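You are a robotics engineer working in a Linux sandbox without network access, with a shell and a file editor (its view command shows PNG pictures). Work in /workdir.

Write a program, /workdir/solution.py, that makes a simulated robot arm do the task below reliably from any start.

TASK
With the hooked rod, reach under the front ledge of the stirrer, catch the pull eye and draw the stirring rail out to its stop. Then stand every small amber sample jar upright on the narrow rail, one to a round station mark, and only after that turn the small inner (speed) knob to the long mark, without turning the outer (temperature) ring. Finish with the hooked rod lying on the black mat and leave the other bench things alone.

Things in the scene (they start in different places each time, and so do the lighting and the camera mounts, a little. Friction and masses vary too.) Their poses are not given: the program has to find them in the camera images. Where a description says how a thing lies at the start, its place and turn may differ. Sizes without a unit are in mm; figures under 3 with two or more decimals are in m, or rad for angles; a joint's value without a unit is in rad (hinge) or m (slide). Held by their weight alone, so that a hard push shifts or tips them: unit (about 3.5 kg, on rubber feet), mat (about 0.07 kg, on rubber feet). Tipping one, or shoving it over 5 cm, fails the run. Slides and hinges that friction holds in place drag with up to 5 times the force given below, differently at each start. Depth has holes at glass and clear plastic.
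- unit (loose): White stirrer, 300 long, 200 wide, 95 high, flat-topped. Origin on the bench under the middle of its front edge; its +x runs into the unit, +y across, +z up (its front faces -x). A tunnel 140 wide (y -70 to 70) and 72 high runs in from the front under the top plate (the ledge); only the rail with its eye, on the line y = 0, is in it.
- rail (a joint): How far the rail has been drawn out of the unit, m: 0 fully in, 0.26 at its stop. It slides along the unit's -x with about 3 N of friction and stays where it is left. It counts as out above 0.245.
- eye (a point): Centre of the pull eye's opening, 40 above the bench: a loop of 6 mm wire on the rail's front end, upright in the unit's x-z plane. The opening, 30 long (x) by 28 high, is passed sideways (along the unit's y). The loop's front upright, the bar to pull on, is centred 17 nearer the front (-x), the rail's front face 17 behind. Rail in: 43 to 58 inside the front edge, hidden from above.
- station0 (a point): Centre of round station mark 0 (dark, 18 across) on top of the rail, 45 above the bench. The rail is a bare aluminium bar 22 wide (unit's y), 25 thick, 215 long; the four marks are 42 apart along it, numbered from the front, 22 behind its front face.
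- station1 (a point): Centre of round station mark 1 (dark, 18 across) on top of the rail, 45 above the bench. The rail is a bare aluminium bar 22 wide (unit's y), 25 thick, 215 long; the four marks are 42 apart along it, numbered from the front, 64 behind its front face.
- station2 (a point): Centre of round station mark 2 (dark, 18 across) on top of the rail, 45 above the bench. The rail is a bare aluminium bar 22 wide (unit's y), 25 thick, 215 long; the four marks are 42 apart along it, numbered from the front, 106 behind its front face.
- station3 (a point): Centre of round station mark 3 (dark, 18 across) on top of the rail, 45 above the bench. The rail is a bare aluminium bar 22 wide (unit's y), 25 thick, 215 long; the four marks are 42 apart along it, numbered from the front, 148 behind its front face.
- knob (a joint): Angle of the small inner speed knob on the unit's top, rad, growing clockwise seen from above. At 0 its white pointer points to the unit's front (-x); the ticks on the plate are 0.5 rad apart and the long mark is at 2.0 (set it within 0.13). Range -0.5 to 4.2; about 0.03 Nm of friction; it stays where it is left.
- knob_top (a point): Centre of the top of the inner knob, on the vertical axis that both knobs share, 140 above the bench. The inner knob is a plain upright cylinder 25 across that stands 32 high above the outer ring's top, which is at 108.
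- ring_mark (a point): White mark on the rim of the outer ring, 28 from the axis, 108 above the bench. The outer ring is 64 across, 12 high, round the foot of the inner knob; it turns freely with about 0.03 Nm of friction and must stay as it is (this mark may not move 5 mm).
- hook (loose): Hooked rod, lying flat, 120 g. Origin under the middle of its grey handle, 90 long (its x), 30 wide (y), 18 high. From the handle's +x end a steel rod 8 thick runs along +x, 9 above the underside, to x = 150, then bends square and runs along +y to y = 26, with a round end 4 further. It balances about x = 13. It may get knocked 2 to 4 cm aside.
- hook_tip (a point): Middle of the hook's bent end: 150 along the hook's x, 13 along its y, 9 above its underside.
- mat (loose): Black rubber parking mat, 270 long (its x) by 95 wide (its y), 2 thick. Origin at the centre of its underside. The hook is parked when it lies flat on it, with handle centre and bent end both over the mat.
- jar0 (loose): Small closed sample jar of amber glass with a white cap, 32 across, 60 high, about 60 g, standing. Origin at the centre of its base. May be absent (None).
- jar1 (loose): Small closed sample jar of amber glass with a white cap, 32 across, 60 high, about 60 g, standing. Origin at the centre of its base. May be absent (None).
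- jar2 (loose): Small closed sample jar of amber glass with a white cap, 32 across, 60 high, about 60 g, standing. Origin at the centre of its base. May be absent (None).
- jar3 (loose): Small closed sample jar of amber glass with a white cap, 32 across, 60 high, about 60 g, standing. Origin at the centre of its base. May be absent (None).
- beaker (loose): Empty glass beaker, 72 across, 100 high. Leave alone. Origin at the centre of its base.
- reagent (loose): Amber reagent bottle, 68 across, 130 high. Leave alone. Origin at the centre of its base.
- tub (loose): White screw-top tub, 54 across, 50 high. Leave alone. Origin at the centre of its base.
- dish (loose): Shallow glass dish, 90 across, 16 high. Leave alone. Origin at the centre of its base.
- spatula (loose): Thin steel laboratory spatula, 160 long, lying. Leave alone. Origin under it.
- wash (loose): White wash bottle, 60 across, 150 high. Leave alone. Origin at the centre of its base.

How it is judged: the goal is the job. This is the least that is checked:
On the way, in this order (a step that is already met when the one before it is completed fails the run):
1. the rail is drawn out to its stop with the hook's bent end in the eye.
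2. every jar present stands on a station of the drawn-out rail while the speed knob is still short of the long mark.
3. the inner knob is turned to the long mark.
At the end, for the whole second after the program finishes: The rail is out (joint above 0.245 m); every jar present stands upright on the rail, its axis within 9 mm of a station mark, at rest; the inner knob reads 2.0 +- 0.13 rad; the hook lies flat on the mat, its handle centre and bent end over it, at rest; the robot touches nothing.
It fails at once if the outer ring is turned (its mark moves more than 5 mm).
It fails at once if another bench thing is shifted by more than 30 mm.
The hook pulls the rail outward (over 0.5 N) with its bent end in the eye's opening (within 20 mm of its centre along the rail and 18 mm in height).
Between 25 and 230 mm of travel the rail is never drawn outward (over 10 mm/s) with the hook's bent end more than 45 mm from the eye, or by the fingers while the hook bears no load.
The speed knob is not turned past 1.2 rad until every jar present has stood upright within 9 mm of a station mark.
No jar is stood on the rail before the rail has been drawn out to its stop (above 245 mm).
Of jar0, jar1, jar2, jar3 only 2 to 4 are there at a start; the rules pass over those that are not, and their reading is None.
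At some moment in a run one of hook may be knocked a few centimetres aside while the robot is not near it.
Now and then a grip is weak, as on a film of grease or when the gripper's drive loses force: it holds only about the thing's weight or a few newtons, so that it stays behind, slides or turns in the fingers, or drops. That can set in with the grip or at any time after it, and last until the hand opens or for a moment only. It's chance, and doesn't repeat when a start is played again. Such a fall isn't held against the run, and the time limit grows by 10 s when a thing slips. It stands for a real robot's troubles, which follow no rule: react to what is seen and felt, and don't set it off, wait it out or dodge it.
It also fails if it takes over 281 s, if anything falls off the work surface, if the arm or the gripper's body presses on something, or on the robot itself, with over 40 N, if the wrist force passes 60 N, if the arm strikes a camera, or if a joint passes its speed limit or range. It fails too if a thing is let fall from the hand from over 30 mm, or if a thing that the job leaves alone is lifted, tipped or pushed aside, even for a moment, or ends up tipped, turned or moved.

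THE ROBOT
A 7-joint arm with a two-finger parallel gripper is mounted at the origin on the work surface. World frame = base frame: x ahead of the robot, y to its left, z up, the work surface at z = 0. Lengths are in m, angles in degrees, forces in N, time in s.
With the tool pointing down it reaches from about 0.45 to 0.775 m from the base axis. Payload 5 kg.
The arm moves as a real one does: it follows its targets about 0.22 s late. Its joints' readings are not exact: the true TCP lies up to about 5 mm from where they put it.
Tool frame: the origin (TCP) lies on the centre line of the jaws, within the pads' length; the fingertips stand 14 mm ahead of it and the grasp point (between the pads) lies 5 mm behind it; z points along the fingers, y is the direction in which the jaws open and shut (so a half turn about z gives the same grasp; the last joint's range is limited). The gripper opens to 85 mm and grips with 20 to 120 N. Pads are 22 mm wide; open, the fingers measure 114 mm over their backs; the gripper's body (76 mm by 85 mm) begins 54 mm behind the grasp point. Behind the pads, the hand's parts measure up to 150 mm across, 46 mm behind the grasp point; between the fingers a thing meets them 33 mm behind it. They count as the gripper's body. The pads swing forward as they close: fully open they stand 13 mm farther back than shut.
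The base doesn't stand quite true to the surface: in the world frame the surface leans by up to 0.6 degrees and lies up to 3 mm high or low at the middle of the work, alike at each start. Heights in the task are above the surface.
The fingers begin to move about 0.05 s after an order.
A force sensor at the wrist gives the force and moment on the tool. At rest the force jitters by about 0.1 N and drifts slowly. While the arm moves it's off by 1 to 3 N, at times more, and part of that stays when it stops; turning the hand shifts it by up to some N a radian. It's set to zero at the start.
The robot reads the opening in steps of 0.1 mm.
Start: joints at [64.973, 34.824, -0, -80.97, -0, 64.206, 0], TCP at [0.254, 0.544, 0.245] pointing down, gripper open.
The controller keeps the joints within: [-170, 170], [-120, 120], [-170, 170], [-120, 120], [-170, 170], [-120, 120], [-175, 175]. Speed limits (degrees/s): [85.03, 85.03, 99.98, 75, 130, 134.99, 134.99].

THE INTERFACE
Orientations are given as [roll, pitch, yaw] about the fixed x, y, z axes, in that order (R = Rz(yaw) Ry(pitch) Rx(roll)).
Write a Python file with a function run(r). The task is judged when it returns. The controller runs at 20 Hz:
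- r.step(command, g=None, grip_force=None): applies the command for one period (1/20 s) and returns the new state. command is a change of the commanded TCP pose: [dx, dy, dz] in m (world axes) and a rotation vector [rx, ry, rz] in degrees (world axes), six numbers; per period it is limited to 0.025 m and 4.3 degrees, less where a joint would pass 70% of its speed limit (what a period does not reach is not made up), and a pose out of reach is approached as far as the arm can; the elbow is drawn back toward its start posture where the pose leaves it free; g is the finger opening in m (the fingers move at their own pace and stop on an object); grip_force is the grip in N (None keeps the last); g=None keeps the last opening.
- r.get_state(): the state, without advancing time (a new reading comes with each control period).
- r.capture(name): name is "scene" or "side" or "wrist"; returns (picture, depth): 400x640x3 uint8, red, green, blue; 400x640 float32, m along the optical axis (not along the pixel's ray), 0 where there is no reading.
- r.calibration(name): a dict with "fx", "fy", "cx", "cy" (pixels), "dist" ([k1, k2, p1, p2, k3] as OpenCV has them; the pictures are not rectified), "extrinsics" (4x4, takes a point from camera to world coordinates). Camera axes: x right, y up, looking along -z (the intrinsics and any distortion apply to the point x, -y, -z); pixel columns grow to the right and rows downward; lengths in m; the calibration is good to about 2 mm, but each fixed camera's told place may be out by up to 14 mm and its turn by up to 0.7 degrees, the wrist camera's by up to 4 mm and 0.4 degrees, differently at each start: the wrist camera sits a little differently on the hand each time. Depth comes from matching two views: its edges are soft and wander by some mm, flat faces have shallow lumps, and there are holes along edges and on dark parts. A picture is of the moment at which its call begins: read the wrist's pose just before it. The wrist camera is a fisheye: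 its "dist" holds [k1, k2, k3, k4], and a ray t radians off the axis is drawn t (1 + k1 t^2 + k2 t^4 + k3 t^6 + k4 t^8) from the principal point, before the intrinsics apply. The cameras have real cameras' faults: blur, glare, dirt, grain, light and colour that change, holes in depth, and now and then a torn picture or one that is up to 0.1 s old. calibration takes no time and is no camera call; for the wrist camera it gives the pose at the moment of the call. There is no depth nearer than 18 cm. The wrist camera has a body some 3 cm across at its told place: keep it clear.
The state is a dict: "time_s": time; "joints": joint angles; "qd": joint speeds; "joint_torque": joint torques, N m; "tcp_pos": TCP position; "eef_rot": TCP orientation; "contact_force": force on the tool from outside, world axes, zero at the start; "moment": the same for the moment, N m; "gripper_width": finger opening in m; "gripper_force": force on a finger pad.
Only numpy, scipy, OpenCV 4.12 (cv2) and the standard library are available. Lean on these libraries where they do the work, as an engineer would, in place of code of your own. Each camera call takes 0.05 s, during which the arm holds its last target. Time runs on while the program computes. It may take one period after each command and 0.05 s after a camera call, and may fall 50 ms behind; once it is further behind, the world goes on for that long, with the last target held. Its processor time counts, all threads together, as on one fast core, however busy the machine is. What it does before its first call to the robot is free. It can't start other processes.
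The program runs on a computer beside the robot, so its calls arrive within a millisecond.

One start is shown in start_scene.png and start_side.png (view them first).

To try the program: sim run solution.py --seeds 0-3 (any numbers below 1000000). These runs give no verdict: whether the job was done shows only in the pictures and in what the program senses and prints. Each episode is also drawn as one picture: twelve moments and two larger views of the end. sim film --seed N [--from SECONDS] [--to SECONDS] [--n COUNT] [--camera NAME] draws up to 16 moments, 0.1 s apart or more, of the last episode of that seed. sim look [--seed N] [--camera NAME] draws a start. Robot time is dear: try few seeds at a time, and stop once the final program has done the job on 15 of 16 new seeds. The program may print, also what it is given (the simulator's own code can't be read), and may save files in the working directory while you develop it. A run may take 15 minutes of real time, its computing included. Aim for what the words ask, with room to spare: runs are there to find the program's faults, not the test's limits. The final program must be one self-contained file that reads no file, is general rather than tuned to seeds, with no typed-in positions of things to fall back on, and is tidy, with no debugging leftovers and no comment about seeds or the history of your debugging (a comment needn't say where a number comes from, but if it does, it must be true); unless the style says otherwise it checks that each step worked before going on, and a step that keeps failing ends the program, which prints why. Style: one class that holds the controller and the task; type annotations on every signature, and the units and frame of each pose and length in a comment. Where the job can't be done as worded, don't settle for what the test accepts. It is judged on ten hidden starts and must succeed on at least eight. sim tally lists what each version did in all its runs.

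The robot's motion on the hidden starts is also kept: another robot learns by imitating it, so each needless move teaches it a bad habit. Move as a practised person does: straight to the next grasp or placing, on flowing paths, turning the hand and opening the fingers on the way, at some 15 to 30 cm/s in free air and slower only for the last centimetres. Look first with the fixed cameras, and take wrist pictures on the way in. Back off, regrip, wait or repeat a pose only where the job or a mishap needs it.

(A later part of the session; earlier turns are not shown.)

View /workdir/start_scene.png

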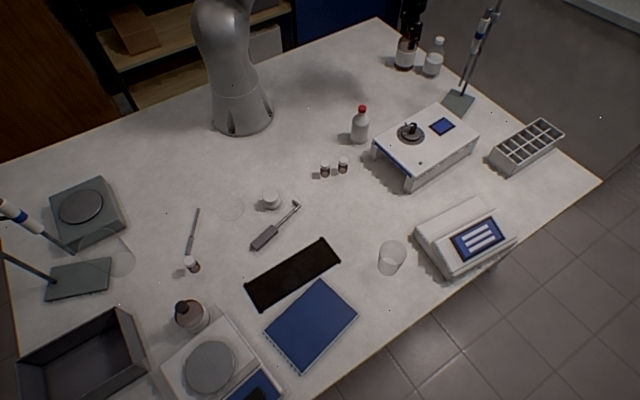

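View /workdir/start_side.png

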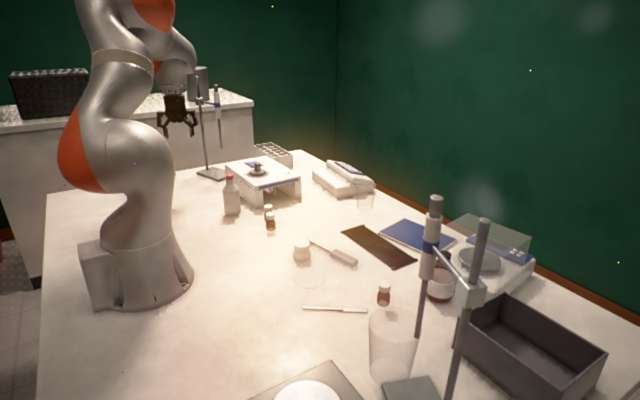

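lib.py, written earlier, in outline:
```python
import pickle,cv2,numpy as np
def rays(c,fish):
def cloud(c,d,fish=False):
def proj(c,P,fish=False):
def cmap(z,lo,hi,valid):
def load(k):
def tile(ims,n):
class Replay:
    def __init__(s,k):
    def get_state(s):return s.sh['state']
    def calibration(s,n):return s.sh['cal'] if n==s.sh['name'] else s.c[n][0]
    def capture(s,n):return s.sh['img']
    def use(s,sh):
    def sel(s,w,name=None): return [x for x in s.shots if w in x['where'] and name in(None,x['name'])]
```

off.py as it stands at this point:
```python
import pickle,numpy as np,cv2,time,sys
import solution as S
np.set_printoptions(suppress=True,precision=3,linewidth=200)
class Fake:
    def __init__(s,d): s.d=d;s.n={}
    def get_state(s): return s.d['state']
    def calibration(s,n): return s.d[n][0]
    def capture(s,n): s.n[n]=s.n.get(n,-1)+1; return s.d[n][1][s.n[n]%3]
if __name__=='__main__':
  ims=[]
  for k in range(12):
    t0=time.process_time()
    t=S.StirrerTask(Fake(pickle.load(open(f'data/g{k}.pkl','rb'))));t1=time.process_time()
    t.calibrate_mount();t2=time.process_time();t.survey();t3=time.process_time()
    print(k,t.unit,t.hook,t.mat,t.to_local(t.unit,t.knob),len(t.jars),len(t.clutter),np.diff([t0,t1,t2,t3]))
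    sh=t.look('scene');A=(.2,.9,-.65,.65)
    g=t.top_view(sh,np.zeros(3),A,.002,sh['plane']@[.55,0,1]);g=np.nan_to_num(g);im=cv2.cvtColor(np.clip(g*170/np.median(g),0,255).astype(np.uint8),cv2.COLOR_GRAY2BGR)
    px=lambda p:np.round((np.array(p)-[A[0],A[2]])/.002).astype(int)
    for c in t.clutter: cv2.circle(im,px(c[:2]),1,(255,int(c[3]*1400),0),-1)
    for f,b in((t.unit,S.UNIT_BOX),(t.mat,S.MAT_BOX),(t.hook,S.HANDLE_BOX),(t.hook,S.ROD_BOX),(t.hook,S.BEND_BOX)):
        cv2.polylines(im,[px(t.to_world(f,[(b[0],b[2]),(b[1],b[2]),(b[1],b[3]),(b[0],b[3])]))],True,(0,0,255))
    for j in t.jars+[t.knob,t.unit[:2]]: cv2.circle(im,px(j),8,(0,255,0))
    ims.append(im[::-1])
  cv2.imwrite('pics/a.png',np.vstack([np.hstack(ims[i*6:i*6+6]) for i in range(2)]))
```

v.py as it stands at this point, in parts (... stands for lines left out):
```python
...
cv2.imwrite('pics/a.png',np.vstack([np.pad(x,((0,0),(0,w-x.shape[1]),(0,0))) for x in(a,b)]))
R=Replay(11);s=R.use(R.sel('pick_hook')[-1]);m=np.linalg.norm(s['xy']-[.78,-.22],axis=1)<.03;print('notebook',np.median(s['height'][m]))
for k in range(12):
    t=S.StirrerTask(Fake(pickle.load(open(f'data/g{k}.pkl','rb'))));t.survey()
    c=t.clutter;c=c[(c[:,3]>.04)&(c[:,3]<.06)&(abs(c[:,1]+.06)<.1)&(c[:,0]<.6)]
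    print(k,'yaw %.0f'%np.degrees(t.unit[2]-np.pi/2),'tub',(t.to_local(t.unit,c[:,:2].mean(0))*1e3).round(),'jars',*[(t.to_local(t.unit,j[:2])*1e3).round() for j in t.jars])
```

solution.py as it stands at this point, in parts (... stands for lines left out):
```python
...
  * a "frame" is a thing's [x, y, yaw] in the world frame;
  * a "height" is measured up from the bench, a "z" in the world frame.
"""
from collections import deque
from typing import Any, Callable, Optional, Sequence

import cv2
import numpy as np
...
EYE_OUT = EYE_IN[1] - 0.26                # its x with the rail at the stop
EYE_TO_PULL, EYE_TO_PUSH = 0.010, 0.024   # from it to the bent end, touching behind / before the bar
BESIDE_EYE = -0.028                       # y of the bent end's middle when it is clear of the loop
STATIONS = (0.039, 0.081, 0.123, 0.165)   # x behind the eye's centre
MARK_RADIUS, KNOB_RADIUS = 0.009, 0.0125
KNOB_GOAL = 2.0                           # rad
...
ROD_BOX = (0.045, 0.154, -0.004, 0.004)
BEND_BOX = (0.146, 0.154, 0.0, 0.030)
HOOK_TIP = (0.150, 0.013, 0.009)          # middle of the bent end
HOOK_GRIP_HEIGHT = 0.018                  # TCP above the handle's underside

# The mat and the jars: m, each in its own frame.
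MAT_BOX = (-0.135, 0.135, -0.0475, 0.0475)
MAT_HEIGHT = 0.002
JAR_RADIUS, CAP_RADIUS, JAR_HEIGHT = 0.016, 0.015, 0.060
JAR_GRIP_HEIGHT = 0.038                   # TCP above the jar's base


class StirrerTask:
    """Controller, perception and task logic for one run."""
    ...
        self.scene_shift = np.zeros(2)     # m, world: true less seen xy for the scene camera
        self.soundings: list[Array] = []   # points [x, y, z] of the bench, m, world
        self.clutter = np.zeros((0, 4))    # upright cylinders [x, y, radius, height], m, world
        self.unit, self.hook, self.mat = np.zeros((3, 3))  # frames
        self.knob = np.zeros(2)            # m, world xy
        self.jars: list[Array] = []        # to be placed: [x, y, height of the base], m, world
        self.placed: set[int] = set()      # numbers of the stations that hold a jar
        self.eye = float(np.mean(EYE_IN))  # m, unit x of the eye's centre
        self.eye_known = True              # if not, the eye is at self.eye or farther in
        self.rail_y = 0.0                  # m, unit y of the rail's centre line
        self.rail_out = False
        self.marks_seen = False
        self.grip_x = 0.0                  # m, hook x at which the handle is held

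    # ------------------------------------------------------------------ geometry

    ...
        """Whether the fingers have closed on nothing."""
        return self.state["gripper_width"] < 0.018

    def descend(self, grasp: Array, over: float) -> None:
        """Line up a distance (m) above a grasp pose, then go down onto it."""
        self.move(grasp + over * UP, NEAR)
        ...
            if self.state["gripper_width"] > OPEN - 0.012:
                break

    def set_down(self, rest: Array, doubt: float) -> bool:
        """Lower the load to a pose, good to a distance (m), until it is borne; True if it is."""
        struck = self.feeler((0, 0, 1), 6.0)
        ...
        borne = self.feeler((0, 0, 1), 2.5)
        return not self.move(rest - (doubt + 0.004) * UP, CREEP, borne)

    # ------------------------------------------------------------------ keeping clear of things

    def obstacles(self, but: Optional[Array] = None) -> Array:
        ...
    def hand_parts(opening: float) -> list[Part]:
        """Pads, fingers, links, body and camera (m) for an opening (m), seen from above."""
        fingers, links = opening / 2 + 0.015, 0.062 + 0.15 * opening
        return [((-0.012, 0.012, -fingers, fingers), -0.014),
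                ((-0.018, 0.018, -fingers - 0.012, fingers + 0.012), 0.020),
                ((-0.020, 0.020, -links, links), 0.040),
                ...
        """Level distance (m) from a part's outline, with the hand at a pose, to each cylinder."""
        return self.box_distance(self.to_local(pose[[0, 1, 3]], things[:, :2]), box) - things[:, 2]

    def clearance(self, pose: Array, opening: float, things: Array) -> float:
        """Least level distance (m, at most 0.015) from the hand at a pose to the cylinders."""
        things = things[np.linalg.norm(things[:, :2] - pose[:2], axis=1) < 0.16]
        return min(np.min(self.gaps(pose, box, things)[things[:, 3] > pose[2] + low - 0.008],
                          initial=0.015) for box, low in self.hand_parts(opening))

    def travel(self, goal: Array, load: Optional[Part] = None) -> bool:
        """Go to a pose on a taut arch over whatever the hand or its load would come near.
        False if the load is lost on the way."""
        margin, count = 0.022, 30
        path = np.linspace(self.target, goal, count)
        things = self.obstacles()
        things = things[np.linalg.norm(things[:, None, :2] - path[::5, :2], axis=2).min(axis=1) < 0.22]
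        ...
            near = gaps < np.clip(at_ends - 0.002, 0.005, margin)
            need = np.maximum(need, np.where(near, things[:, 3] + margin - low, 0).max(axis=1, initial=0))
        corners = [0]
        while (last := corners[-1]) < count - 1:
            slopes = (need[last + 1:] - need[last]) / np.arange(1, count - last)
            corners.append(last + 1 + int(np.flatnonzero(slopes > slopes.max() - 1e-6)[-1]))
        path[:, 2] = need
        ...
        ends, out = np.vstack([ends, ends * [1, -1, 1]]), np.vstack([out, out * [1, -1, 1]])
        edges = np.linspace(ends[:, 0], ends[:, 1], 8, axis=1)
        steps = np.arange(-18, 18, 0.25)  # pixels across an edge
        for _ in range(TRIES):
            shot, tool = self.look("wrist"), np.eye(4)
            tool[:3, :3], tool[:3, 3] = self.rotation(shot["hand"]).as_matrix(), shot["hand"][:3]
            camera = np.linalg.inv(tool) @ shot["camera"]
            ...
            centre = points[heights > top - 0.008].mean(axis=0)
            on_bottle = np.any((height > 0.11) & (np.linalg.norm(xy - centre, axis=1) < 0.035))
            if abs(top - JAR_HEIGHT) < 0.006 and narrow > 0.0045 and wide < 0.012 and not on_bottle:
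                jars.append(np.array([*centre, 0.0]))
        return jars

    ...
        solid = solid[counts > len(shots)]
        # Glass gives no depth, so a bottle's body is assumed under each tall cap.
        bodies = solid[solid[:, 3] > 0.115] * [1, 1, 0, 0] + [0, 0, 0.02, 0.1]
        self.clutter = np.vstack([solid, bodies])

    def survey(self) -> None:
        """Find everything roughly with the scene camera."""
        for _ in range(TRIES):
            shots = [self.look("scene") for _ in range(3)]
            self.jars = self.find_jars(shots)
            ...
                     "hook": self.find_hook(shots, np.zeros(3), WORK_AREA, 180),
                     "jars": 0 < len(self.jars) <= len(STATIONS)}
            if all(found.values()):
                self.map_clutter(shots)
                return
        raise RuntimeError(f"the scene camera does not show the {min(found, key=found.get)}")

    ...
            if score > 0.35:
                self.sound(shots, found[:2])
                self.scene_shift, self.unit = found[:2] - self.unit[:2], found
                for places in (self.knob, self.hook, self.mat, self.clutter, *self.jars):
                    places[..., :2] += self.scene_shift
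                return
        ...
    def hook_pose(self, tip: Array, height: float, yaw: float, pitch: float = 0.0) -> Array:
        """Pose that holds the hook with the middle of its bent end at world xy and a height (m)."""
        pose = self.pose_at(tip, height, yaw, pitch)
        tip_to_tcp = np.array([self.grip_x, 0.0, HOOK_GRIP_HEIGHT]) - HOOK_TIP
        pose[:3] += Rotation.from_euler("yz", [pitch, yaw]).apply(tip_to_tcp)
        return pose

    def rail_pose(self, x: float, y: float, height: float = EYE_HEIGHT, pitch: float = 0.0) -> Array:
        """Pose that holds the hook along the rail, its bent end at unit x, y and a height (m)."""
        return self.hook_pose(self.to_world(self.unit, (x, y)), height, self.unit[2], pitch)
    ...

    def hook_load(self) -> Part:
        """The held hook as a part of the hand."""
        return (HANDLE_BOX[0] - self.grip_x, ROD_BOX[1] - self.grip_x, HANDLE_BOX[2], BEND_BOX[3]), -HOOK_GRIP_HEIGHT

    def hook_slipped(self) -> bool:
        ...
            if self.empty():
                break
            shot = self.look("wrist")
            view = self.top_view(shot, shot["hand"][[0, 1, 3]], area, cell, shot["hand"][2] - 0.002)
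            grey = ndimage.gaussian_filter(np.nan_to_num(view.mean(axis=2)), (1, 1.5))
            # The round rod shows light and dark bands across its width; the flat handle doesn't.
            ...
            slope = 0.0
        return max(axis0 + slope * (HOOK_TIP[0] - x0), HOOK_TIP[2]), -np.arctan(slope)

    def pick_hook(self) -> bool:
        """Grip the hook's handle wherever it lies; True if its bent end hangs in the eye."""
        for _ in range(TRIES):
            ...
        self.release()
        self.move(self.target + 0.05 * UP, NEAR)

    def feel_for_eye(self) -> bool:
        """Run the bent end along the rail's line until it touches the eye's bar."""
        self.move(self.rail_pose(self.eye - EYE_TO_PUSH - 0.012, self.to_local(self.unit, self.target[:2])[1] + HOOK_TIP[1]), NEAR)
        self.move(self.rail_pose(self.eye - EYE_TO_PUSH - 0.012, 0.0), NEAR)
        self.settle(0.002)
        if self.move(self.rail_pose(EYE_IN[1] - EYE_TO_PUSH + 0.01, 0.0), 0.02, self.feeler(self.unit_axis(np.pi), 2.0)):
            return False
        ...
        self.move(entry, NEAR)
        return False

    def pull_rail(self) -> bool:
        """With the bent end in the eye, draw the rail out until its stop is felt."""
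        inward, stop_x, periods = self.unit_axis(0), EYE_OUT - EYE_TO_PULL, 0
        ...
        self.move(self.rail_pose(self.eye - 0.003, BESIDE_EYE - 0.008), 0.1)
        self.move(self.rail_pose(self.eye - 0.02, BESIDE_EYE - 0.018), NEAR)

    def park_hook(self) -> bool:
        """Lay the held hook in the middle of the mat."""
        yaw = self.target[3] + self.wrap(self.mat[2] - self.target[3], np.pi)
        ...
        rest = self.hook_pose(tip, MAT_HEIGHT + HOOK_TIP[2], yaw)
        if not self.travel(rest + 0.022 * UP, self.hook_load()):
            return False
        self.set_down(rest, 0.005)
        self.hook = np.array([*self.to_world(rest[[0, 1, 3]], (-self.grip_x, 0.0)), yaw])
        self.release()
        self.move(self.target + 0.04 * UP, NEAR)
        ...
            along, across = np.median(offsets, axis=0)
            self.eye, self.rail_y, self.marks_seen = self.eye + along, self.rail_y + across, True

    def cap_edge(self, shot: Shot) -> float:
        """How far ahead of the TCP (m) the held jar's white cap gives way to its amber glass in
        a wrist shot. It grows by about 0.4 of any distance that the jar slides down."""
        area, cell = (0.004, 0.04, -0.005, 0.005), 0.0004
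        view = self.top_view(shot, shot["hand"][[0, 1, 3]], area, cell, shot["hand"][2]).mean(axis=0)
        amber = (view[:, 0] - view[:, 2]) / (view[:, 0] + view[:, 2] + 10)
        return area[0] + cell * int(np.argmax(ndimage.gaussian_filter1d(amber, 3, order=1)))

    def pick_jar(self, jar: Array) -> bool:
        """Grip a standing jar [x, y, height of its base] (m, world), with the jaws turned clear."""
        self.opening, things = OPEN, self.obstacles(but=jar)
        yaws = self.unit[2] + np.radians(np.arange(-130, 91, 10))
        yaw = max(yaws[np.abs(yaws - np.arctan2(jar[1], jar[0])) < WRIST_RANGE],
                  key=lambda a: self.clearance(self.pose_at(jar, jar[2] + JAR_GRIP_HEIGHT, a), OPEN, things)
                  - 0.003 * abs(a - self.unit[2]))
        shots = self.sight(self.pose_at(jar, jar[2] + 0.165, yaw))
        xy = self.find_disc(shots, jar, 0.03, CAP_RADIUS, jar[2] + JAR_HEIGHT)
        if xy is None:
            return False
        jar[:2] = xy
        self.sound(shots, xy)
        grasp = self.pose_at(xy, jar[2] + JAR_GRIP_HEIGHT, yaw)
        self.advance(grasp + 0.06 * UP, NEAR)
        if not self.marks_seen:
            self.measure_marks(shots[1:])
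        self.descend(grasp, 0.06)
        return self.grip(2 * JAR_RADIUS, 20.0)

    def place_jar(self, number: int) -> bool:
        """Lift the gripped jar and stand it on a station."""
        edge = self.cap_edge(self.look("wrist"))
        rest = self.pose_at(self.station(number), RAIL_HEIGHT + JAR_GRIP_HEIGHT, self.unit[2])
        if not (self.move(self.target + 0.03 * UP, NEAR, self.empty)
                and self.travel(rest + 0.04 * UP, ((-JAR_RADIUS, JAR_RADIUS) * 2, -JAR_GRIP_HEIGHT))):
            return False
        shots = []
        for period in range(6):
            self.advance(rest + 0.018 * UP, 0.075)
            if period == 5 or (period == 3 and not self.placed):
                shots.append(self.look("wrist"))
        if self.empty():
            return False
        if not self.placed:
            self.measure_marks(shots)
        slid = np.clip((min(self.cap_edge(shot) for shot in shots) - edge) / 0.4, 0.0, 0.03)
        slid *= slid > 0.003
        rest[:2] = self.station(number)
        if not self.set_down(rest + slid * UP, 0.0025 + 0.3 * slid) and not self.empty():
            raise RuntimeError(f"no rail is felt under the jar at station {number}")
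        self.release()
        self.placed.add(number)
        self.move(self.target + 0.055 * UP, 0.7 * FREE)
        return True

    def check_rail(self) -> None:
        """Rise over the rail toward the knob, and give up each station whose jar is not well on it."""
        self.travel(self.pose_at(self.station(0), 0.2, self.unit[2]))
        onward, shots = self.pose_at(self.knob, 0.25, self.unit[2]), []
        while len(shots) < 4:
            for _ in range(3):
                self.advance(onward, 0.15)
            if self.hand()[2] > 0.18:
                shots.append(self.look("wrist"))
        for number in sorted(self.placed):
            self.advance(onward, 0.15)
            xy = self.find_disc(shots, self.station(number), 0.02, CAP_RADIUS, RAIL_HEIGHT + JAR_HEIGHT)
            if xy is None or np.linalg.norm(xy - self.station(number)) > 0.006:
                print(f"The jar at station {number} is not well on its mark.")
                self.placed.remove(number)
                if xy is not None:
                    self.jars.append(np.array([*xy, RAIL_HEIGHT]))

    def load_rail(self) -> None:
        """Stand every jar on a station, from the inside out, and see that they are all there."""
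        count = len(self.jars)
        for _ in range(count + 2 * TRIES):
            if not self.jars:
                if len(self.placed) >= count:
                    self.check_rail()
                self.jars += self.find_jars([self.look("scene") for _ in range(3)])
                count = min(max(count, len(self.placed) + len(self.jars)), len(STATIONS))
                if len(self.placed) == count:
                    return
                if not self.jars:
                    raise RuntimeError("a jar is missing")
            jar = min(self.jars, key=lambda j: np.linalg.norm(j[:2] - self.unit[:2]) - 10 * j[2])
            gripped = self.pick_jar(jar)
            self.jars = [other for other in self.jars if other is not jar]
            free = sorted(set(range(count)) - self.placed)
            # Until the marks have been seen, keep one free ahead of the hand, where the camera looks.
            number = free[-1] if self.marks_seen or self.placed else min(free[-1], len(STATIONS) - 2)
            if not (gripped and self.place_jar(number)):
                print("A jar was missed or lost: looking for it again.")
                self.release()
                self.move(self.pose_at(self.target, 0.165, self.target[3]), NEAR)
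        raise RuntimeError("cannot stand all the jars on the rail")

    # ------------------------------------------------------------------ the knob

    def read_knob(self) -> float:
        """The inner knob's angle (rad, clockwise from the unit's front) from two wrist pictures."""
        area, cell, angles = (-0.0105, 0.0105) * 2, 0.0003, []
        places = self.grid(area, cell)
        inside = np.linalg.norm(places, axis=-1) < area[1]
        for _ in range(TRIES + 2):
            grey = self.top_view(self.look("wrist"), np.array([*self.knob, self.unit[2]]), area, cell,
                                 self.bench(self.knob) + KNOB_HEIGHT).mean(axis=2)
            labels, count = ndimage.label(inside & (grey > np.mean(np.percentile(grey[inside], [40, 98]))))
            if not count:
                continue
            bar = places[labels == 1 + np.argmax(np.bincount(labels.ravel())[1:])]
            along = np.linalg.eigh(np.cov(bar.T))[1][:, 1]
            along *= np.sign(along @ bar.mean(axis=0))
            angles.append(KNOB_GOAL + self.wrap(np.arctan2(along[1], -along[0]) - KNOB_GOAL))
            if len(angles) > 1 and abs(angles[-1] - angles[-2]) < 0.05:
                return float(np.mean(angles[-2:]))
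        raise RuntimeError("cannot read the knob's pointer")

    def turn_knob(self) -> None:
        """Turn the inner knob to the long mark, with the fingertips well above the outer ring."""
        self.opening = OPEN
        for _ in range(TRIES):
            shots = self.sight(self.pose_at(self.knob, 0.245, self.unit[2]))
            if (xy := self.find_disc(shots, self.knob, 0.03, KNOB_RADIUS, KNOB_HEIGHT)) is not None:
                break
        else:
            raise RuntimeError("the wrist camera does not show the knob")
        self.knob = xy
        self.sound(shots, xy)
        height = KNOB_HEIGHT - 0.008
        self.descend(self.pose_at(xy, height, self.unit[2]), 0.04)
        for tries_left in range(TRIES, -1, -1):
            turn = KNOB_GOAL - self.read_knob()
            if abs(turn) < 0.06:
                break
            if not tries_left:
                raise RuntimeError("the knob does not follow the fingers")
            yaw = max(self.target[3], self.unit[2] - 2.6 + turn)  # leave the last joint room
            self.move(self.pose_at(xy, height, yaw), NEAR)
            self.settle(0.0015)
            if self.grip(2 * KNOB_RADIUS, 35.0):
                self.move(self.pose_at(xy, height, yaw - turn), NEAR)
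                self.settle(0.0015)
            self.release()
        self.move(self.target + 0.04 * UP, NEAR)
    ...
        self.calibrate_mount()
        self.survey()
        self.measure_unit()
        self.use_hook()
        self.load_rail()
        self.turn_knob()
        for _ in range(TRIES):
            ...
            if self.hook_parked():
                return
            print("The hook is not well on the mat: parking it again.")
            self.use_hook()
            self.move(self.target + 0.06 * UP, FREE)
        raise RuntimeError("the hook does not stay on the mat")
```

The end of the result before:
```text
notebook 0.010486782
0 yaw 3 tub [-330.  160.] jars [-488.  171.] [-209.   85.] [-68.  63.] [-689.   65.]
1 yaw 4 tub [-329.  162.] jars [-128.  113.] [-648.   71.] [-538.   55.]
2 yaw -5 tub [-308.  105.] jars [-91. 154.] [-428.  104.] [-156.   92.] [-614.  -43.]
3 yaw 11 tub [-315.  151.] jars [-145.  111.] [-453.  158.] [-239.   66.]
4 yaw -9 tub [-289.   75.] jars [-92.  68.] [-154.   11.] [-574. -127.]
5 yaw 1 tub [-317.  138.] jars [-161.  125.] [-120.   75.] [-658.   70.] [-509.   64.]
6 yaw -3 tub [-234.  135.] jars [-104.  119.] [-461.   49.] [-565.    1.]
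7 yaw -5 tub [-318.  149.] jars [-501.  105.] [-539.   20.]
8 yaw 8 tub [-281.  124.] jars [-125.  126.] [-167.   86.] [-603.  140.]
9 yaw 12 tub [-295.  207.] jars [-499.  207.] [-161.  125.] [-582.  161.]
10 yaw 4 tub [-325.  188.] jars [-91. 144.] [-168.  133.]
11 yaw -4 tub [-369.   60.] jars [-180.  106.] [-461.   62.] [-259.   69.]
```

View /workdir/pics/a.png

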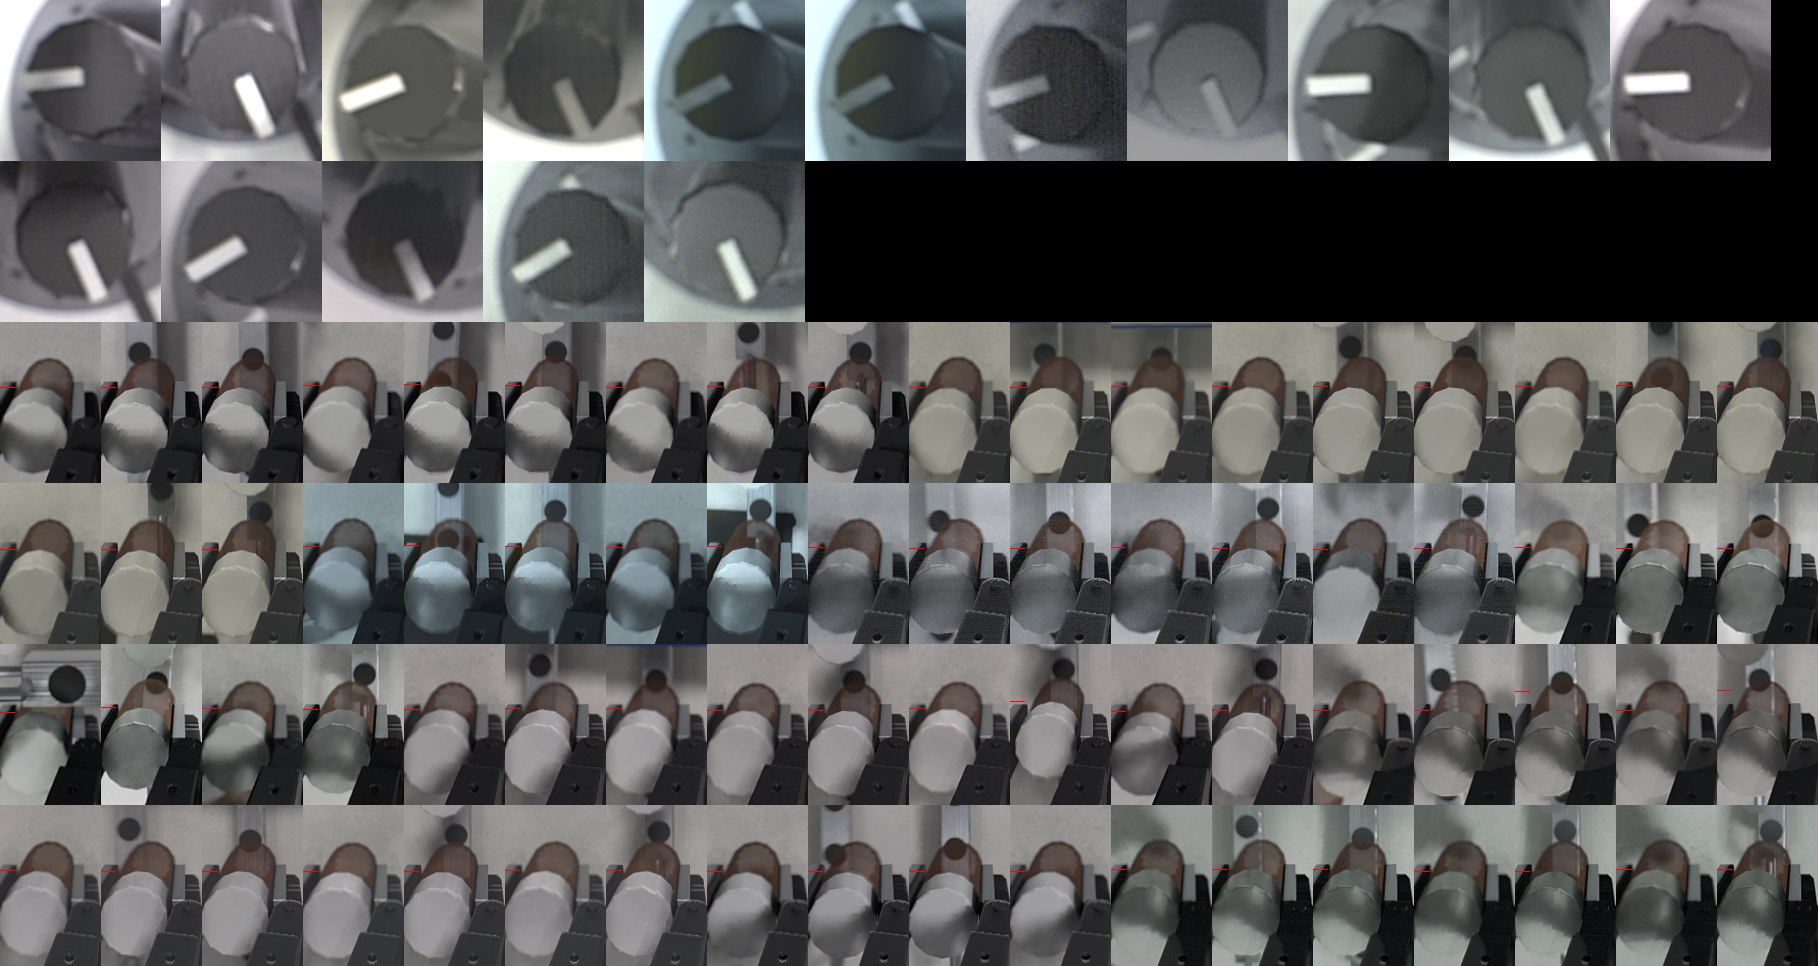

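```bash
cd /workdir; python3 - <<'E'
s=open('solution.py').read()
def rep(a,b,n=1):
    global s
    assert s.count(a)==n,(a,s.count(a)); s=s.replace(a,b)
def between(a,b,new):
    global s
    i=s.index(a);j=s.index(b,i); s=s[:i]+new+s[j:]
rep('''HOOK_GRIP_HEIGHT = 0.018                  # TCP above the handle's underside
''','''HANDLE_HEIGHT = 0.018
''')
rep('''TRIES = 4
''','''FINGERTIP = 0.014                         # m ahead of the TCP
TRIES = 4
''')
rep('''STATIONS = (''','''PULL_LANE = (-0.425, 0.0, -0.09, 0.017)    # swept by the rail, the hook and the fingers
STATIONS = (''')
rep('''        self.grip_x = 0.0                  # m, hook x at which the handle is held
''','''        self.grip_x = self.grip_z = 0.0    # m, hook frame: where the TCP is while the hook is held
''')
rep('''        self.unit, self.hook, self.mat =''','''        self.bare = np.zeros((0, 2))       # m, world xy: spots with bare bench all round
        self.unit, self.hook, self.mat =''')
between('    def descend(','    def set_down(','''    def weak(self) -> bool:
        """Whether the grip has lost its force."""
        return self.state["gripper_force"] < 10.0 or self.empty()

    def descend(self, grasp: Array, over: float) -> bool:
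        """Line up a distance (m) above a grasp pose, then go down onto it. False if obstructed."""
        self.move(grasp + over * UP, NEAR)
        if np.linalg.norm((self.hand() - grasp)[:2]) > 0.015:
            self.settle(0.008)
        struck = self.feeler((0, 0, 1), 8.0)
        if self.move(grasp, NEAR, struck) and self.settle(0.0015, struck):
            return True
        self.move(self.target + 0.03 * UP, NEAR)
        return False

    def grip(self, width: float, force: float = 20.0) -> bool:
        """Close the fingers with a force (N); True if they stop on a thing of a width (m)."""
        self.opening, self.grip_force = 0.0, force
        widths: list[float] = []
        while len(widths) < 4 or (widths[-2] - widths[-1] > 0.0004 and len(widths) < 30):
            self.tick()
            widths.append(self.state["gripper_width"])
        return abs(widths[-1] - width) < 0.005

    def release(self, opening: float = OPEN) -> None:
        """Open the fingers toward a width (m), and wait until they are most of the way there."""
        self.opening = opening
        for _ in range(12):
            self.tick()
            if self.state["gripper_width"] > opening - 0.012:
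                break

    def lift(self, rise: float, force: float) -> bool:
        """Lift the gripped thing by a distance (m), holding it with a force (N). If the grip gives
        way as it takes the weight, grip anew on the spot."""
        grasp, width = self.target, self.state["gripper_width"]
        for _ in range(TRIES):
            self.advance(grasp + rise * UP, 0.8 * NEAR)
            self.grip_force = force
            if self.move(grasp + rise * UP, 0.8 * NEAR, self.weak):
                return True
            print("The grip gave way: gripping anew.")
            self.release(width + 0.014)
            self.move(grasp, NEAR)
            self.settle(0.0015)
            if not self.grip(width):
                break
        return False

''')
between('    def set_down(','    # ------------------------------------------------------------------ keeping','''    def set_down(self, rest: Array, early: float) -> bool:
        """Lower the load to a pose until it is borne, ready for a touch a distance (m) early."""
        struck = self.feeler((0, 0, 1), 6.0)
        if not (self.move(rest + early * UP, 0.09, struck) and self.settle(0.002, struck)):
            return True
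        return not self.move(rest - 0.007 * UP, CREEP, self.feeler((0, 0, 1), 2.5))

''')
rep("fingers, fingers), -0.014),","fingers, fingers), -FINGERTIP),")
rep('''    def clearance(self, pose: Array, opening: float, things: Array) -> float:
        """Least level distance (m, at most 0.015) from the hand at a pose to the cylinders."""
        things = things[np.linalg.norm(things[:, :2] - pose[:2], axis=1) < 0.16]
        return min(np.min(self.gaps(pose, box, things)[things[:, 3] > pose[2] + low - 0.008],
                          initial=0.015) for box, low in self.hand_parts(opening))
''','''    def clearance(self, pose: Array, parts: list[Part], things: Array) -> float:
        """Least level distance (m, at most 0.015) from parts of the hand at a pose to cylinders."""
        things = things[np.linalg.norm(things[:, :2] - pose[:2], axis=1) < 0.2]
        return min(np.min(self.gaps(pose, box, things)[things[:, 3] > pose[2] + low - 0.006],
                          initial=0.015) for box, low in parts)
''')
rep('''                jars.append(np.array([*centre, 0.0]))''','''                away = centre - shots[0]["camera"][:2, 3]  # only the cap's near side is seen
                jars.append(np.array([*(centre + 0.005 * away / np.linalg.norm(away)), 0.0]))''')
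rep('''        self.clutter = np.vstack([solid, bodies])
''','''        self.clutter = np.vstack([solid, bodies])
        flat = self.evidence(shots, np.zeros(3), WORK_AREA, cell, (-0.015, 0.008)) > 0.5
        self.bare = self.grid(WORK_AREA, cell)[ndimage.binary_erosion(flat, np.ones((9, 9)))]
''')
rep("self.mat, self.clutter, *self.jars","self.mat, self.clutter, self.bare, *self.jars")
rep("np.array([self.grip_x, 0.0, HOOK_GRIP_HEIGHT])","np.array([self.grip_x, 0.0, self.grip_z])")
between('    def rail_pose(','    def tip(','''    def rail_pose(self, x: float, y: float, swing: float = 0.0) -> Array:
        """Pose that holds the hook level, its bent end at unit x, y (m) and at the eye's height,
        swung by an angle (rad) from the rail's direction."""
        return self.hook_pose(self.to_world(self.unit, (x, y)), EYE_HEIGHT, self.unit[2] + swing)

    def shifted(self, ahead: float, left: float) -> Array:
        """The target pose, moved level along and across the hand's own x axis (m)."""
        return np.array([*self.to_world(self.target[[0, 1, 3]], (ahead, left)), *self.target[2:]])

''')
rep("BEND_BOX[3]), -HOOK_GRIP_HEIGHT","BEND_BOX[3]), -self.grip_z")
rep('''area, cell, shot["hand"][2] - 0.002)''','''area, cell, shot["hand"][2] - self.grip_z + 0.016)''')
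between('    def pick_hook(','    def feel_for_eye(','''    def choose_hook_grip(self, shots: list[Shot], underside: float) -> None:
        """Choose place and opening for the grip on the handle, whose underside is at a height (m):
        near the balance point and deep, as far as the things that wrist shots show allow."""
        xy, height = self.to_local(self.hook, shots[-1]["xy"]), shots[-1]["height"]
        beside = (np.abs(xy[:, 0]) < 0.04) & (np.abs(np.abs(xy[:, 1]) - 0.032) < 0.013)
        xy, height, things, choices = xy[beside], height[beside], self.obstacles(), []
        things = things[things[:, 3] > 0.025]
        for x in (0.015, 0.0, -0.015):
            for opening in (OPEN, 0.042):
                under = (np.abs(xy[:, 0] - x) < 0.014) & (np.abs(xy[:, 1]) < opening / 2 + 0.012)
                floor = np.percentile(height[under], 95) if under.sum() > 20 else 0.0
                z = np.clip(floor + 0.0015 + FINGERTIP - underside, HANDLE_HEIGHT, HANDLE_HEIGHT + 0.011)
                pose = self.pose_at(self.to_world(self.hook, (x, 0.0)), underside + z, self.hook[2])
                room = min(self.clearance(pose, self.hand_parts(opening), things), 0.008)
                choices.append((room - 2 * z - 0.001 * len(choices) / 6, x, z, opening))
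        _, self.grip_x, self.grip_z, self.opening = max(choices)

    def pick_hook(self) -> bool:
        """Grip the hook's handle wherever it lies; True if its bent end hangs in the eye."""
        for _ in range(TRIES):
            self.opening = OPEN
            shots = self.sight(self.pose_at(self.to_world(self.hook, (0.015, 0.0)), 0.17,
                                            self.nearest_yaw(self.hook, self.hook[2])))
            if (lie := self.measure_hook(shots)) is None:
                self.find_hook([self.look("scene") for _ in range(3)], np.zeros(3), WORK_AREA, 180)
                continue
            height, pitch = lie
            self.choose_hook_grip(shots, height - HOOK_TIP[2] + (HOOK_TIP[0] - 0.015) * np.tan(pitch))
            grasp = self.hook_pose(self.to_world(self.hook, HOOK_TIP[:2]), height,
                                   self.nearest_yaw(self.hook, self.hook[2]), pitch)
            if self.descend(grasp, 0.07) and self.grip(HANDLE_BOX[3] - HANDLE_BOX[2]):
                x, y = self.tip()
                return height > EYE_HEIGHT - 0.018 and abs(y) < 0.02 and EYE_OUT - 0.04 < x < EYE_IN[1] + 0.02
            self.release()
        raise RuntimeError("cannot find or grip the hook")

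    def lift_hook(self) -> bool:
        """Take the gripped hook up, first drawing it from under the rail or the ledge if need be."""
        x, y = self.tip()
        front = min(self.eye, 0.0) - 0.03
        if x > front and abs(y) < (0.03 if x < -0.01 else UNIT_BOX[3]):
            self.move(self.target + 0.003 * UP, NEAR)
            self.move(self.shifted(front - x, 0.0), NEAR)
        return self.lift(0.036, HOOK_FORCE)

    def let_go_of_hook(self, in_eye: bool) -> None:
        """After a mishap, rest the handle on the bench and open the hand for a new grip."""
        if not self.empty():
            tip = self.to_world(self.unit, self.tip())
            height, pitch = (EYE_HEIGHT - 0.008, -0.1) if in_eye else (HOOK_TIP[2] + 0.005, 0.0)
            struck = self.feeler((0, 0, 1), 4.0)
            if self.move(self.hook_pose(tip, height, self.target[3], pitch), 0.04, struck):
                self.settle(0.002, struck)
        self.hook = self.shifted(-self.grip_x, 0.0)[[0, 1, 3]]
        self.release()
        self.move(self.target + 0.05 * UP, NEAR)

''')
rep('''HANDLE_HEIGHT = 0.018
''','''HANDLE_HEIGHT = 0.018
HOOK_FORCE = 100.0                        # N of grip
''')
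rep('''        self.move(self.rail_pose(self.eye - EYE_TO_PUSH - 0.012, self.to_local(self.unit, self.target[:2])[1] + HOOK_TIP[1]), NEAR)
        self.move(self.rail_pose(self.eye - EYE_TO_PUSH - 0.012, 0.0), NEAR)
''','''        for y in (BESIDE_EYE, 0.0):
            self.move(self.rail_pose(self.eye - EYE_TO_PUSH - 0.016, y), 0.08)
''')
between('    def pull_rail(','    def park_hook(','''    def choose_swing(self) -> float:
        """Least angle (rad) off the rail's line at which hand and hook pass what stands near it."""
        parts, swings = self.hand_parts(0.03) + [self.hook_load()], np.radians([0, 7, 14, 21])
        lane = self.clutter[self.box_distance(self.to_local(self.unit, self.clutter[:, :2]), PULL_LANE) < 0.06]
        room = [min(self.clearance(self.rail_pose(x, 0.0, swing), parts, lane)
                    for x in np.linspace(-0.06, EYE_OUT - 0.02, 7)) for swing in swings]
        return swings[np.argmax(np.minimum(room, 0.01))]

    def pull_rail(self) -> bool:
        """With the bent end in the eye, draw the rail out until its stop is felt."""
        inward, stop_x, swing = self.unit_axis(0), EYE_OUT - EYE_TO_PULL, self.choose_swing()
        idle, periods = np.mean(self.forces, axis=0), count(1)

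        def slipping() -> bool:
            return self.weak() or (next(periods) % 5 == 0 and self.hook_slipped())

        start, self.grip_force = self.tip()[0], HOOK_FORCE
        slow_x = min(start, stop_x + 0.012)
        held = self.move(self.rail_pose(start, 0.0), 0.05)
        for x, turn, speed in ((start - 0.025, 0.0, 0.06), (start - 0.1, swing, NEAR), (slow_x, swing, NEAR)):
            held = held and self.move(self.rail_pose(max(x, slow_x), 0.0, turn), speed, slipping)
        # The stirrer slides at little more than the rail's drag, so the last stretch is slow and short.
        felt, drag = False, 0.0
        while held and not felt and self.tip()[0] > stop_x - 0.007:
            if self.tip()[0] > stop_x + 0.005:
                drag = (np.mean(self.forces, axis=0) - idle) @ inward
            self.advance(self.rail_pose(stop_x - 0.012, 0.0, swing), 0.025)
            pull = (self.state["contact_force"] - idle) @ inward
            felt, held = self.tip()[0] < stop_x + 0.005 and pull > max(drag + 2.5, 8.0), not self.weak()
        self.halt()
        self.eye = self.tip()[0] + EYE_TO_PULL
        self.rail_out = self.eye_known = held and (felt or drag > 10.0) and not self.hook_slipped()
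        return self.rail_out

    def unthread_hook(self) -> None:
        """Ease off the bar and take the bent end sideways out of the eye."""
        self.move(self.shifted(0.007, 0.0), 0.06)
        self.move(self.shifted(0.0, BESIDE_EYE - 0.008), 0.1)
        self.move(self.shifted(-0.017, -0.01), NEAR)

''')
rep("from collections import deque\n","from collections import deque\nfrom itertools import count\n")
rep("        margin, count = 0.022, 30\n        path = np.linspace(self.target, goal, count)","        margin, path = 0.022, np.linspace(self.target, goal, 30)")
rep("< count - 1:","< len(path) - 1:");rep("np.arange(1, count - last)","np.arange(1, len(path) - last)")
rep("self.set_down(rest, 0.005)\n        self.hook = np.array([*self.to_world(rest[[0, 1, 3]], (-self.grip_x, 0.0)), yaw])","self.set_down(rest, 0.0045)\n        self.hook = self.shifted(-self.grip_x, 0.0)[[0, 1, 3]]")
between('    def cap_edge(','    def check_rail(','''    def cap_edge(self, shot: Shot) -> float:
        """How far ahead of the TCP (m) the held jar's white cap gives way to its amber glass in
        a wrist shot. It grows by about 0.42 of any distance that the jar slides down."""
        area, cell = (0.004, 0.036, -0.006, 0.006), 0.0004
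        view = self.top_view(shot, shot["hand"][[0, 1, 3]], area, cell, shot["hand"][2]).mean(axis=0)
        rise = ndimage.gaussian_filter1d((view[:, 0] - view[:, 2]) / (view[:, 0] + view[:, 2] + 10), 3, order=1)
        peaks = (rise == ndimage.maximum_filter1d(rise, 9)) & (rise >= 0.4 * rise.max())
        return area[0] + cell * int(np.argmax(peaks))

    def jar_yaw(self, jar: Array, things: Array) -> float:
        """Hand yaw, near the rail's, with room for the fingers round [x, y, base height] (m, world)."""
        yaws, parts = self.unit[2] + np.radians(np.arange(-130, 91, 10)), self.hand_parts(OPEN)
        return max(yaws[np.abs(yaws - np.arctan2(jar[1], jar[0])) < WRIST_RANGE],
                   key=lambda yaw: self.clearance(self.pose_at(jar, jar[2] + JAR_GRIP_HEIGHT, yaw), parts, things)
                   - 0.003 * abs(yaw - self.unit[2]))

    def pick_jar(self, jar: Array) -> bool:
        """Grip the jar that stands near [x, y, base height] (m, world), and strike it off the list."""
        self.opening, yaw = OPEN, self.jar_yaw(jar, self.obstacles(but=jar))
        shots = self.sight(self.pose_at(jar, jar[2] + 0.165, yaw))
        self.jars = [other for other in self.jars if other is not jar]
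        if (xy := self.find_disc(shots, jar, 0.025, CAP_RADIUS, jar[2] + JAR_HEIGHT)) is None:
            return False
        self.sound(shots, xy)
        grasp = self.pose_at(xy, jar[2] + JAR_GRIP_HEIGHT, yaw)
        self.advance(grasp + 0.06 * UP, NEAR)
        if self.rail_out and not self.marks_seen:
            self.measure_marks(shots[1:])
        return self.descend(grasp, 0.06) and self.grip(2 * JAR_RADIUS)

    def carry_jar(self, xy: Array, height: float, yaw: float) -> bool:
        """Lift the gripped jar and stand it at world xy and a height (m), with the hand at a yaw."""
        edge, rest = self.cap_edge(self.look("wrist")), self.pose_at(xy, height + JAR_GRIP_HEIGHT, yaw)
        if not (self.lift(0.045, self.grip_force) and self.travel(rest + 0.04 * UP, JAR_LOAD)):
            return False
        first, shots = self.rail_out and not self.placed, []
        for period in range(6):
            self.advance(rest + 0.018 * UP, 0.075)
            if period == 5 or (period == 3 and first):
                shots.append(self.look("wrist"))
        if self.empty():
            return False
        if first:
            before = self.station(0)
            self.measure_marks(shots)
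            rest[:2] += self.station(0) - before
        slid = np.clip((self.cap_edge(shots[-1]) - edge) / 0.42, 0.0, 0.03)
        if not (self.set_down(rest, 0.0025 + 1.25 * slid * (slid > 0.002)) or self.empty()):
            raise RuntimeError("no support is felt under the jar")
        self.release()
        self.move(self.target + 0.055 * UP, 0.7 * FREE)
        return True

    def free_spots(self, near: Array) -> Array:
        """Bare spots (m, world xy) well within reach and off the rail's lane, nearest to xy first."""
        spots = self.bare[np.abs(np.hypot(*self.bare.T) - 0.58) < 0.13]
        spots = spots[self.box_distance(self.to_local(self.unit, spots), PULL_LANE) > 0.05]
        return spots[np.argsort(np.linalg.norm(spots - near[:2], axis=1))]

    def clear_lane(self) -> None:
        """Stand aside any jar that the rail, the hook or the hand would run into."""
        for _ in range(2 * TRIES):
            blocking = [jar for jar in self.jars if
                        self.box_distance(self.to_local(self.unit, jar[:2]), PULL_LANE) < JAR_RADIUS + 0.008]
            if not blocking:
                return
            things, parts = self.obstacles(but=blocking[0]), self.hand_parts(OPEN) + [JAR_LOAD]
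            for spot in self.free_spots(blocking[0])[:400:2]:
                if self.clearance(self.pose_at(spot, JAR_GRIP_HEIGHT, self.unit[2]), parts, things) > 0.014:
                    break
            else:
                raise RuntimeError("no room to stand a jar out of the rail's way")
            if self.pick_jar(blocking[0]) and self.carry_jar(spot, 0.0, self.unit[2]):
                self.jars.append(np.array([*spot, 0.0]))
            else:
                self.seek_jar()
        raise RuntimeError("cannot clear the rail's way")

    def seek_jar(self) -> None:
        """Look for the jar that has just been missed or lost, first right under the hand."""
        print("A jar was missed or lost: looking for it.")
        self.release()
        self.move(self.pose_at(self.target, 0.2, self.target[3]), 0.7 * FREE)
        self.settle(0.01)
        shots = [self.look("wrist") for _ in range(2)]
        xy = self.find_disc(shots, self.target, 0.09, CAP_RADIUS, JAR_HEIGHT)
        if xy is not None and all(np.linalg.norm(xy - jar[:2]) > 0.025 for jar in self.jars):
            self.jars.append(np.array([*xy, 0.0]))

''')
rep('''JAR_GRIP_HEIGHT = 0.038                   # TCP above the jar's base
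''','''JAR_GRIP_HEIGHT = 0.038                   # TCP above the jar's base
JAR_LOAD = ((-JAR_RADIUS, JAR_RADIUS, -JAR_RADIUS, JAR_RADIUS), -JAR_GRIP_HEIGHT)
''')
between('    def load_rail(','    def turn_knob(','''    def load_rail(self) -> None:
        """Stand every jar on a station, from the inside out, and see that they are all there."""
        for _ in range(self.jar_count + 2 * TRIES):
            if not self.jars:
                self.check_rail()
                self.jars += self.find_jars([self.look("scene") for _ in range(3)])
                self.jar_count = min(max(self.jar_count, len(self.placed) + len(self.jars)), len(STATIONS))
                if len(self.placed) == self.jar_count:
                    return
                if not self.jars:
                    raise RuntimeError("a jar is missing")
            jar = min(self.jars, key=lambda j: np.linalg.norm(j[:2] - self.unit[:2]) - 10 * j[2])
            gripped = self.pick_jar(jar)
            number = max(set(range(self.jar_count)) - self.placed)
            if not (self.marks_seen or self.placed):  # keep a mark free ahead, where the camera looks
                number = min(number, len(STATIONS) - 2)
            if gripped and self.carry_jar(self.station(number), RAIL_HEIGHT, self.unit[2]):
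                self.placed.add(number)
            else:
                self.seek_jar()
        raise RuntimeError("cannot stand all the jars on the rail")

    # ------------------------------------------------------------------ the knob

    def pointer_angle(self, shot: Shot) -> tuple[float, float]:
        """The knob's angle (rad) in a wrist shot, and how much the pointer stands out (log ratio)."""
        area, cell = (-0.018, 0.018) * 2, 0.00025  # m, round the knob's axis, along the unit's axes
        view = self.top_view(shot, np.array([*self.knob, self.unit[2]]), area, cell,
                             self.bench(self.knob) + KNOB_HEIGHT)
        light = cv2.GaussianBlur(np.log(np.nan_to_num(view).mean(axis=2) + 5), (0, 0), 1.5)
        angles = np.arange(-0.6, 4.3, 0.015)
        along = np.stack([-np.cos(angles), np.sin(angles)], axis=-1)[:, None, None]
        # For each angle, a strip about the pointer's line: [angle, radius, sideways, xy].
        strip = (along * np.linspace(0.002, 0.009, 8)[:, None, None]
                 + along[..., ::-1] * [1, -1] * cell * np.arange(-20, 21)[:, None])
        at = (strip - area[0]) / cell
        profile = ndimage.map_coordinates(light, [at[..., 1], at[..., 0]], order=1)
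        # The bar's two edges, 3.5 mm apart, line up all along the strip only at the true angle.
        edges = profile[..., 4:-12] - profile[..., :-16] + profile[..., 12:-4] - profile[..., 16:]
        scores = np.sqrt(np.clip(edges, 0, None)).mean(axis=1).max(axis=1) ** 2
        best = int(np.argmax(ndimage.gaussian_filter1d(scores, 3)))
        return float(angles[best]), float(scores[best])

    def read_knob(self) -> float:
        """The inner knob's angle (rad), once two wrist pictures agree on it."""
        angles = []
        for _ in range(TRIES + 2):
            angle, contrast = self.pointer_angle(self.look("wrist"))
            if contrast > 0.08:
                angles.append(angle)
            if len(angles) > 1 and abs(angles[-1] - angles[-2]) < 0.05:
                return float(np.mean(angles[-2:]))
        raise RuntimeError("cannot read the knob's pointer")

''')
between('        for _ in range(TRIES):\n            shots = self.sight(self.pose_at(self.knob','        for tries_left','''        height = KNOB_HEIGHT - 0.008
        for _ in range(TRIES):
            shots = self.sight(self.pose_at(self.knob, 0.245, self.unit[2]))
            if (xy := self.find_disc(shots, self.knob, 0.03, KNOB_RADIUS, KNOB_HEIGHT)) is not None:
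                self.knob = xy
                self.sound(shots, xy)
                if self.descend(self.pose_at(xy, height, self.unit[2]), 0.04):
                    break
        else:
            raise RuntimeError("cannot get the fingers round the knob")
''')
rep('''                self.move(self.pose_at(xy, height, yaw - turn), NEAR)
''','''                self.move(self.pose_at(xy, height, yaw - turn), NEAR, self.weak)
''')
rep('''                self.map_clutter(shots)
''','''                self.jar_count = len(self.jars)
                self.map_clutter(shots)
''')
rep('''        self.placed: set''','''        self.jar_count = 0
        self.placed: set''')
rep('''        self.use_hook()
        self.load_rail()''','''        self.clear_lane()
        self.use_hook()
        self.load_rail()''')
open('solution.py','w').write(s)
E
cat > v.py <<'E'
from lib import *
import time
for k in range(6,16):
  R=Replay(k);t=R.t
  t0=time.time();o=[np.round(t.pointer_angle(R.use(sh)),2) for sh in R.sel('read_knob')[:5]]
  print(k,*o,'%.3f'%((time.time()-t0)/max(len(o),1)))
  print('   ',[round(t.cap_edge(R.use(sh))*1e3,1) for sh in R.sel('place_jar')])
from off import Fake
import solution as S
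for k in range(12):
    t=S.StirrerTask(Fake(pickle.load(open(f'data/g{k}.pkl','rb'))));t.survey();t.grip_x,t.grip_z=.015,.018
    t0=time.time();print(k,np.degrees(t.choose_swing()),len(t.free_spots(t.unit)),time.time()-t0)
E
python3 v.py
```

```text
6 [0.09 1.01] [0.09 1.04] [2.   1.18] [2.   1.17] 0.024
    [12.4, 12.4, 12.4, 13.2, 13.6, 13.2, 12.4, 12.4, 12.4]
7 [0.38 1.09] [0.38 1.09] [2.   0.72] [2.   0.72] 0.025
    [12.4, 12.4, 12.4, 12.4, 12.4, 12.4, 12.8, 12.8, 12.8, 11.6, 11.6, 11.6]
8 [0.48 0.69] [0.48 0.69] [0.48 0.67] [0.48 0.68] [0.48 0.68] 0.020
    [13.2, 14.0, 13.2, 12.8, 13.2]
9 [0.32 0.86] [0.3  0.85] [2.   0.35] [2.01 0.32] [1.98 0.35] 0.014
    [12.8, 12.0, 12.4, 12.4, 12.4, 12.0, 12.4]
10 [0.06 1.1 ] [0.06 1.1 ] [1.98 0.94] [1.98 0.93] 0.016
    [12.4, 12.4, 12.4, 10.8, 13.2, 12.8, 12.4]
11 [0.06 1.25] [0.05 1.25] [2.   1.11] [2.   1.11] 0.027
    [12.4, 12.4, 12.8, 12.0, 12.0, 12.8, 16.4, 11.2, 11.2]
12 0.000
    [11.6, 11.2, 11.6, 12.0, 11.6]
13 [0.54 0.96] [0.54 0.98] [2.03 0.88] [2.03 0.9 ] 0.022
    [12.0, 12.0, 12.0, 11.6, 11.6, 12.0, 12.4]
14 0.000
    [11.6, 11.6, 11.6, 12.0]
15 [0.56 0.94] [0.54 0.98] [2.   0.92] [2.   0.91] 0.023
    [12.8, 12.8, 12.8, 12.0, 12.0, 12.8, 12.8]
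0 0.0 1409 0.011437416076660156
1 0.0 1385 0.007054328918457031
2 0.0 1781 0.008317708969116211
3 0.0 1207 0.011162757873535156
4 0.0 1738 0.010154962539672852
5 0.0 1411 0.0070993900299072266
6 0.0 1354 0.005040407180786133
7 0.0 1955 0.004807233810424805
8 0.0 1399 0.010084867477416992
9 0.0 1510 0.011453390121459961
10 0.0 2234 0.00902557373046875
11 0.0 1878 0.009503364562988281
```

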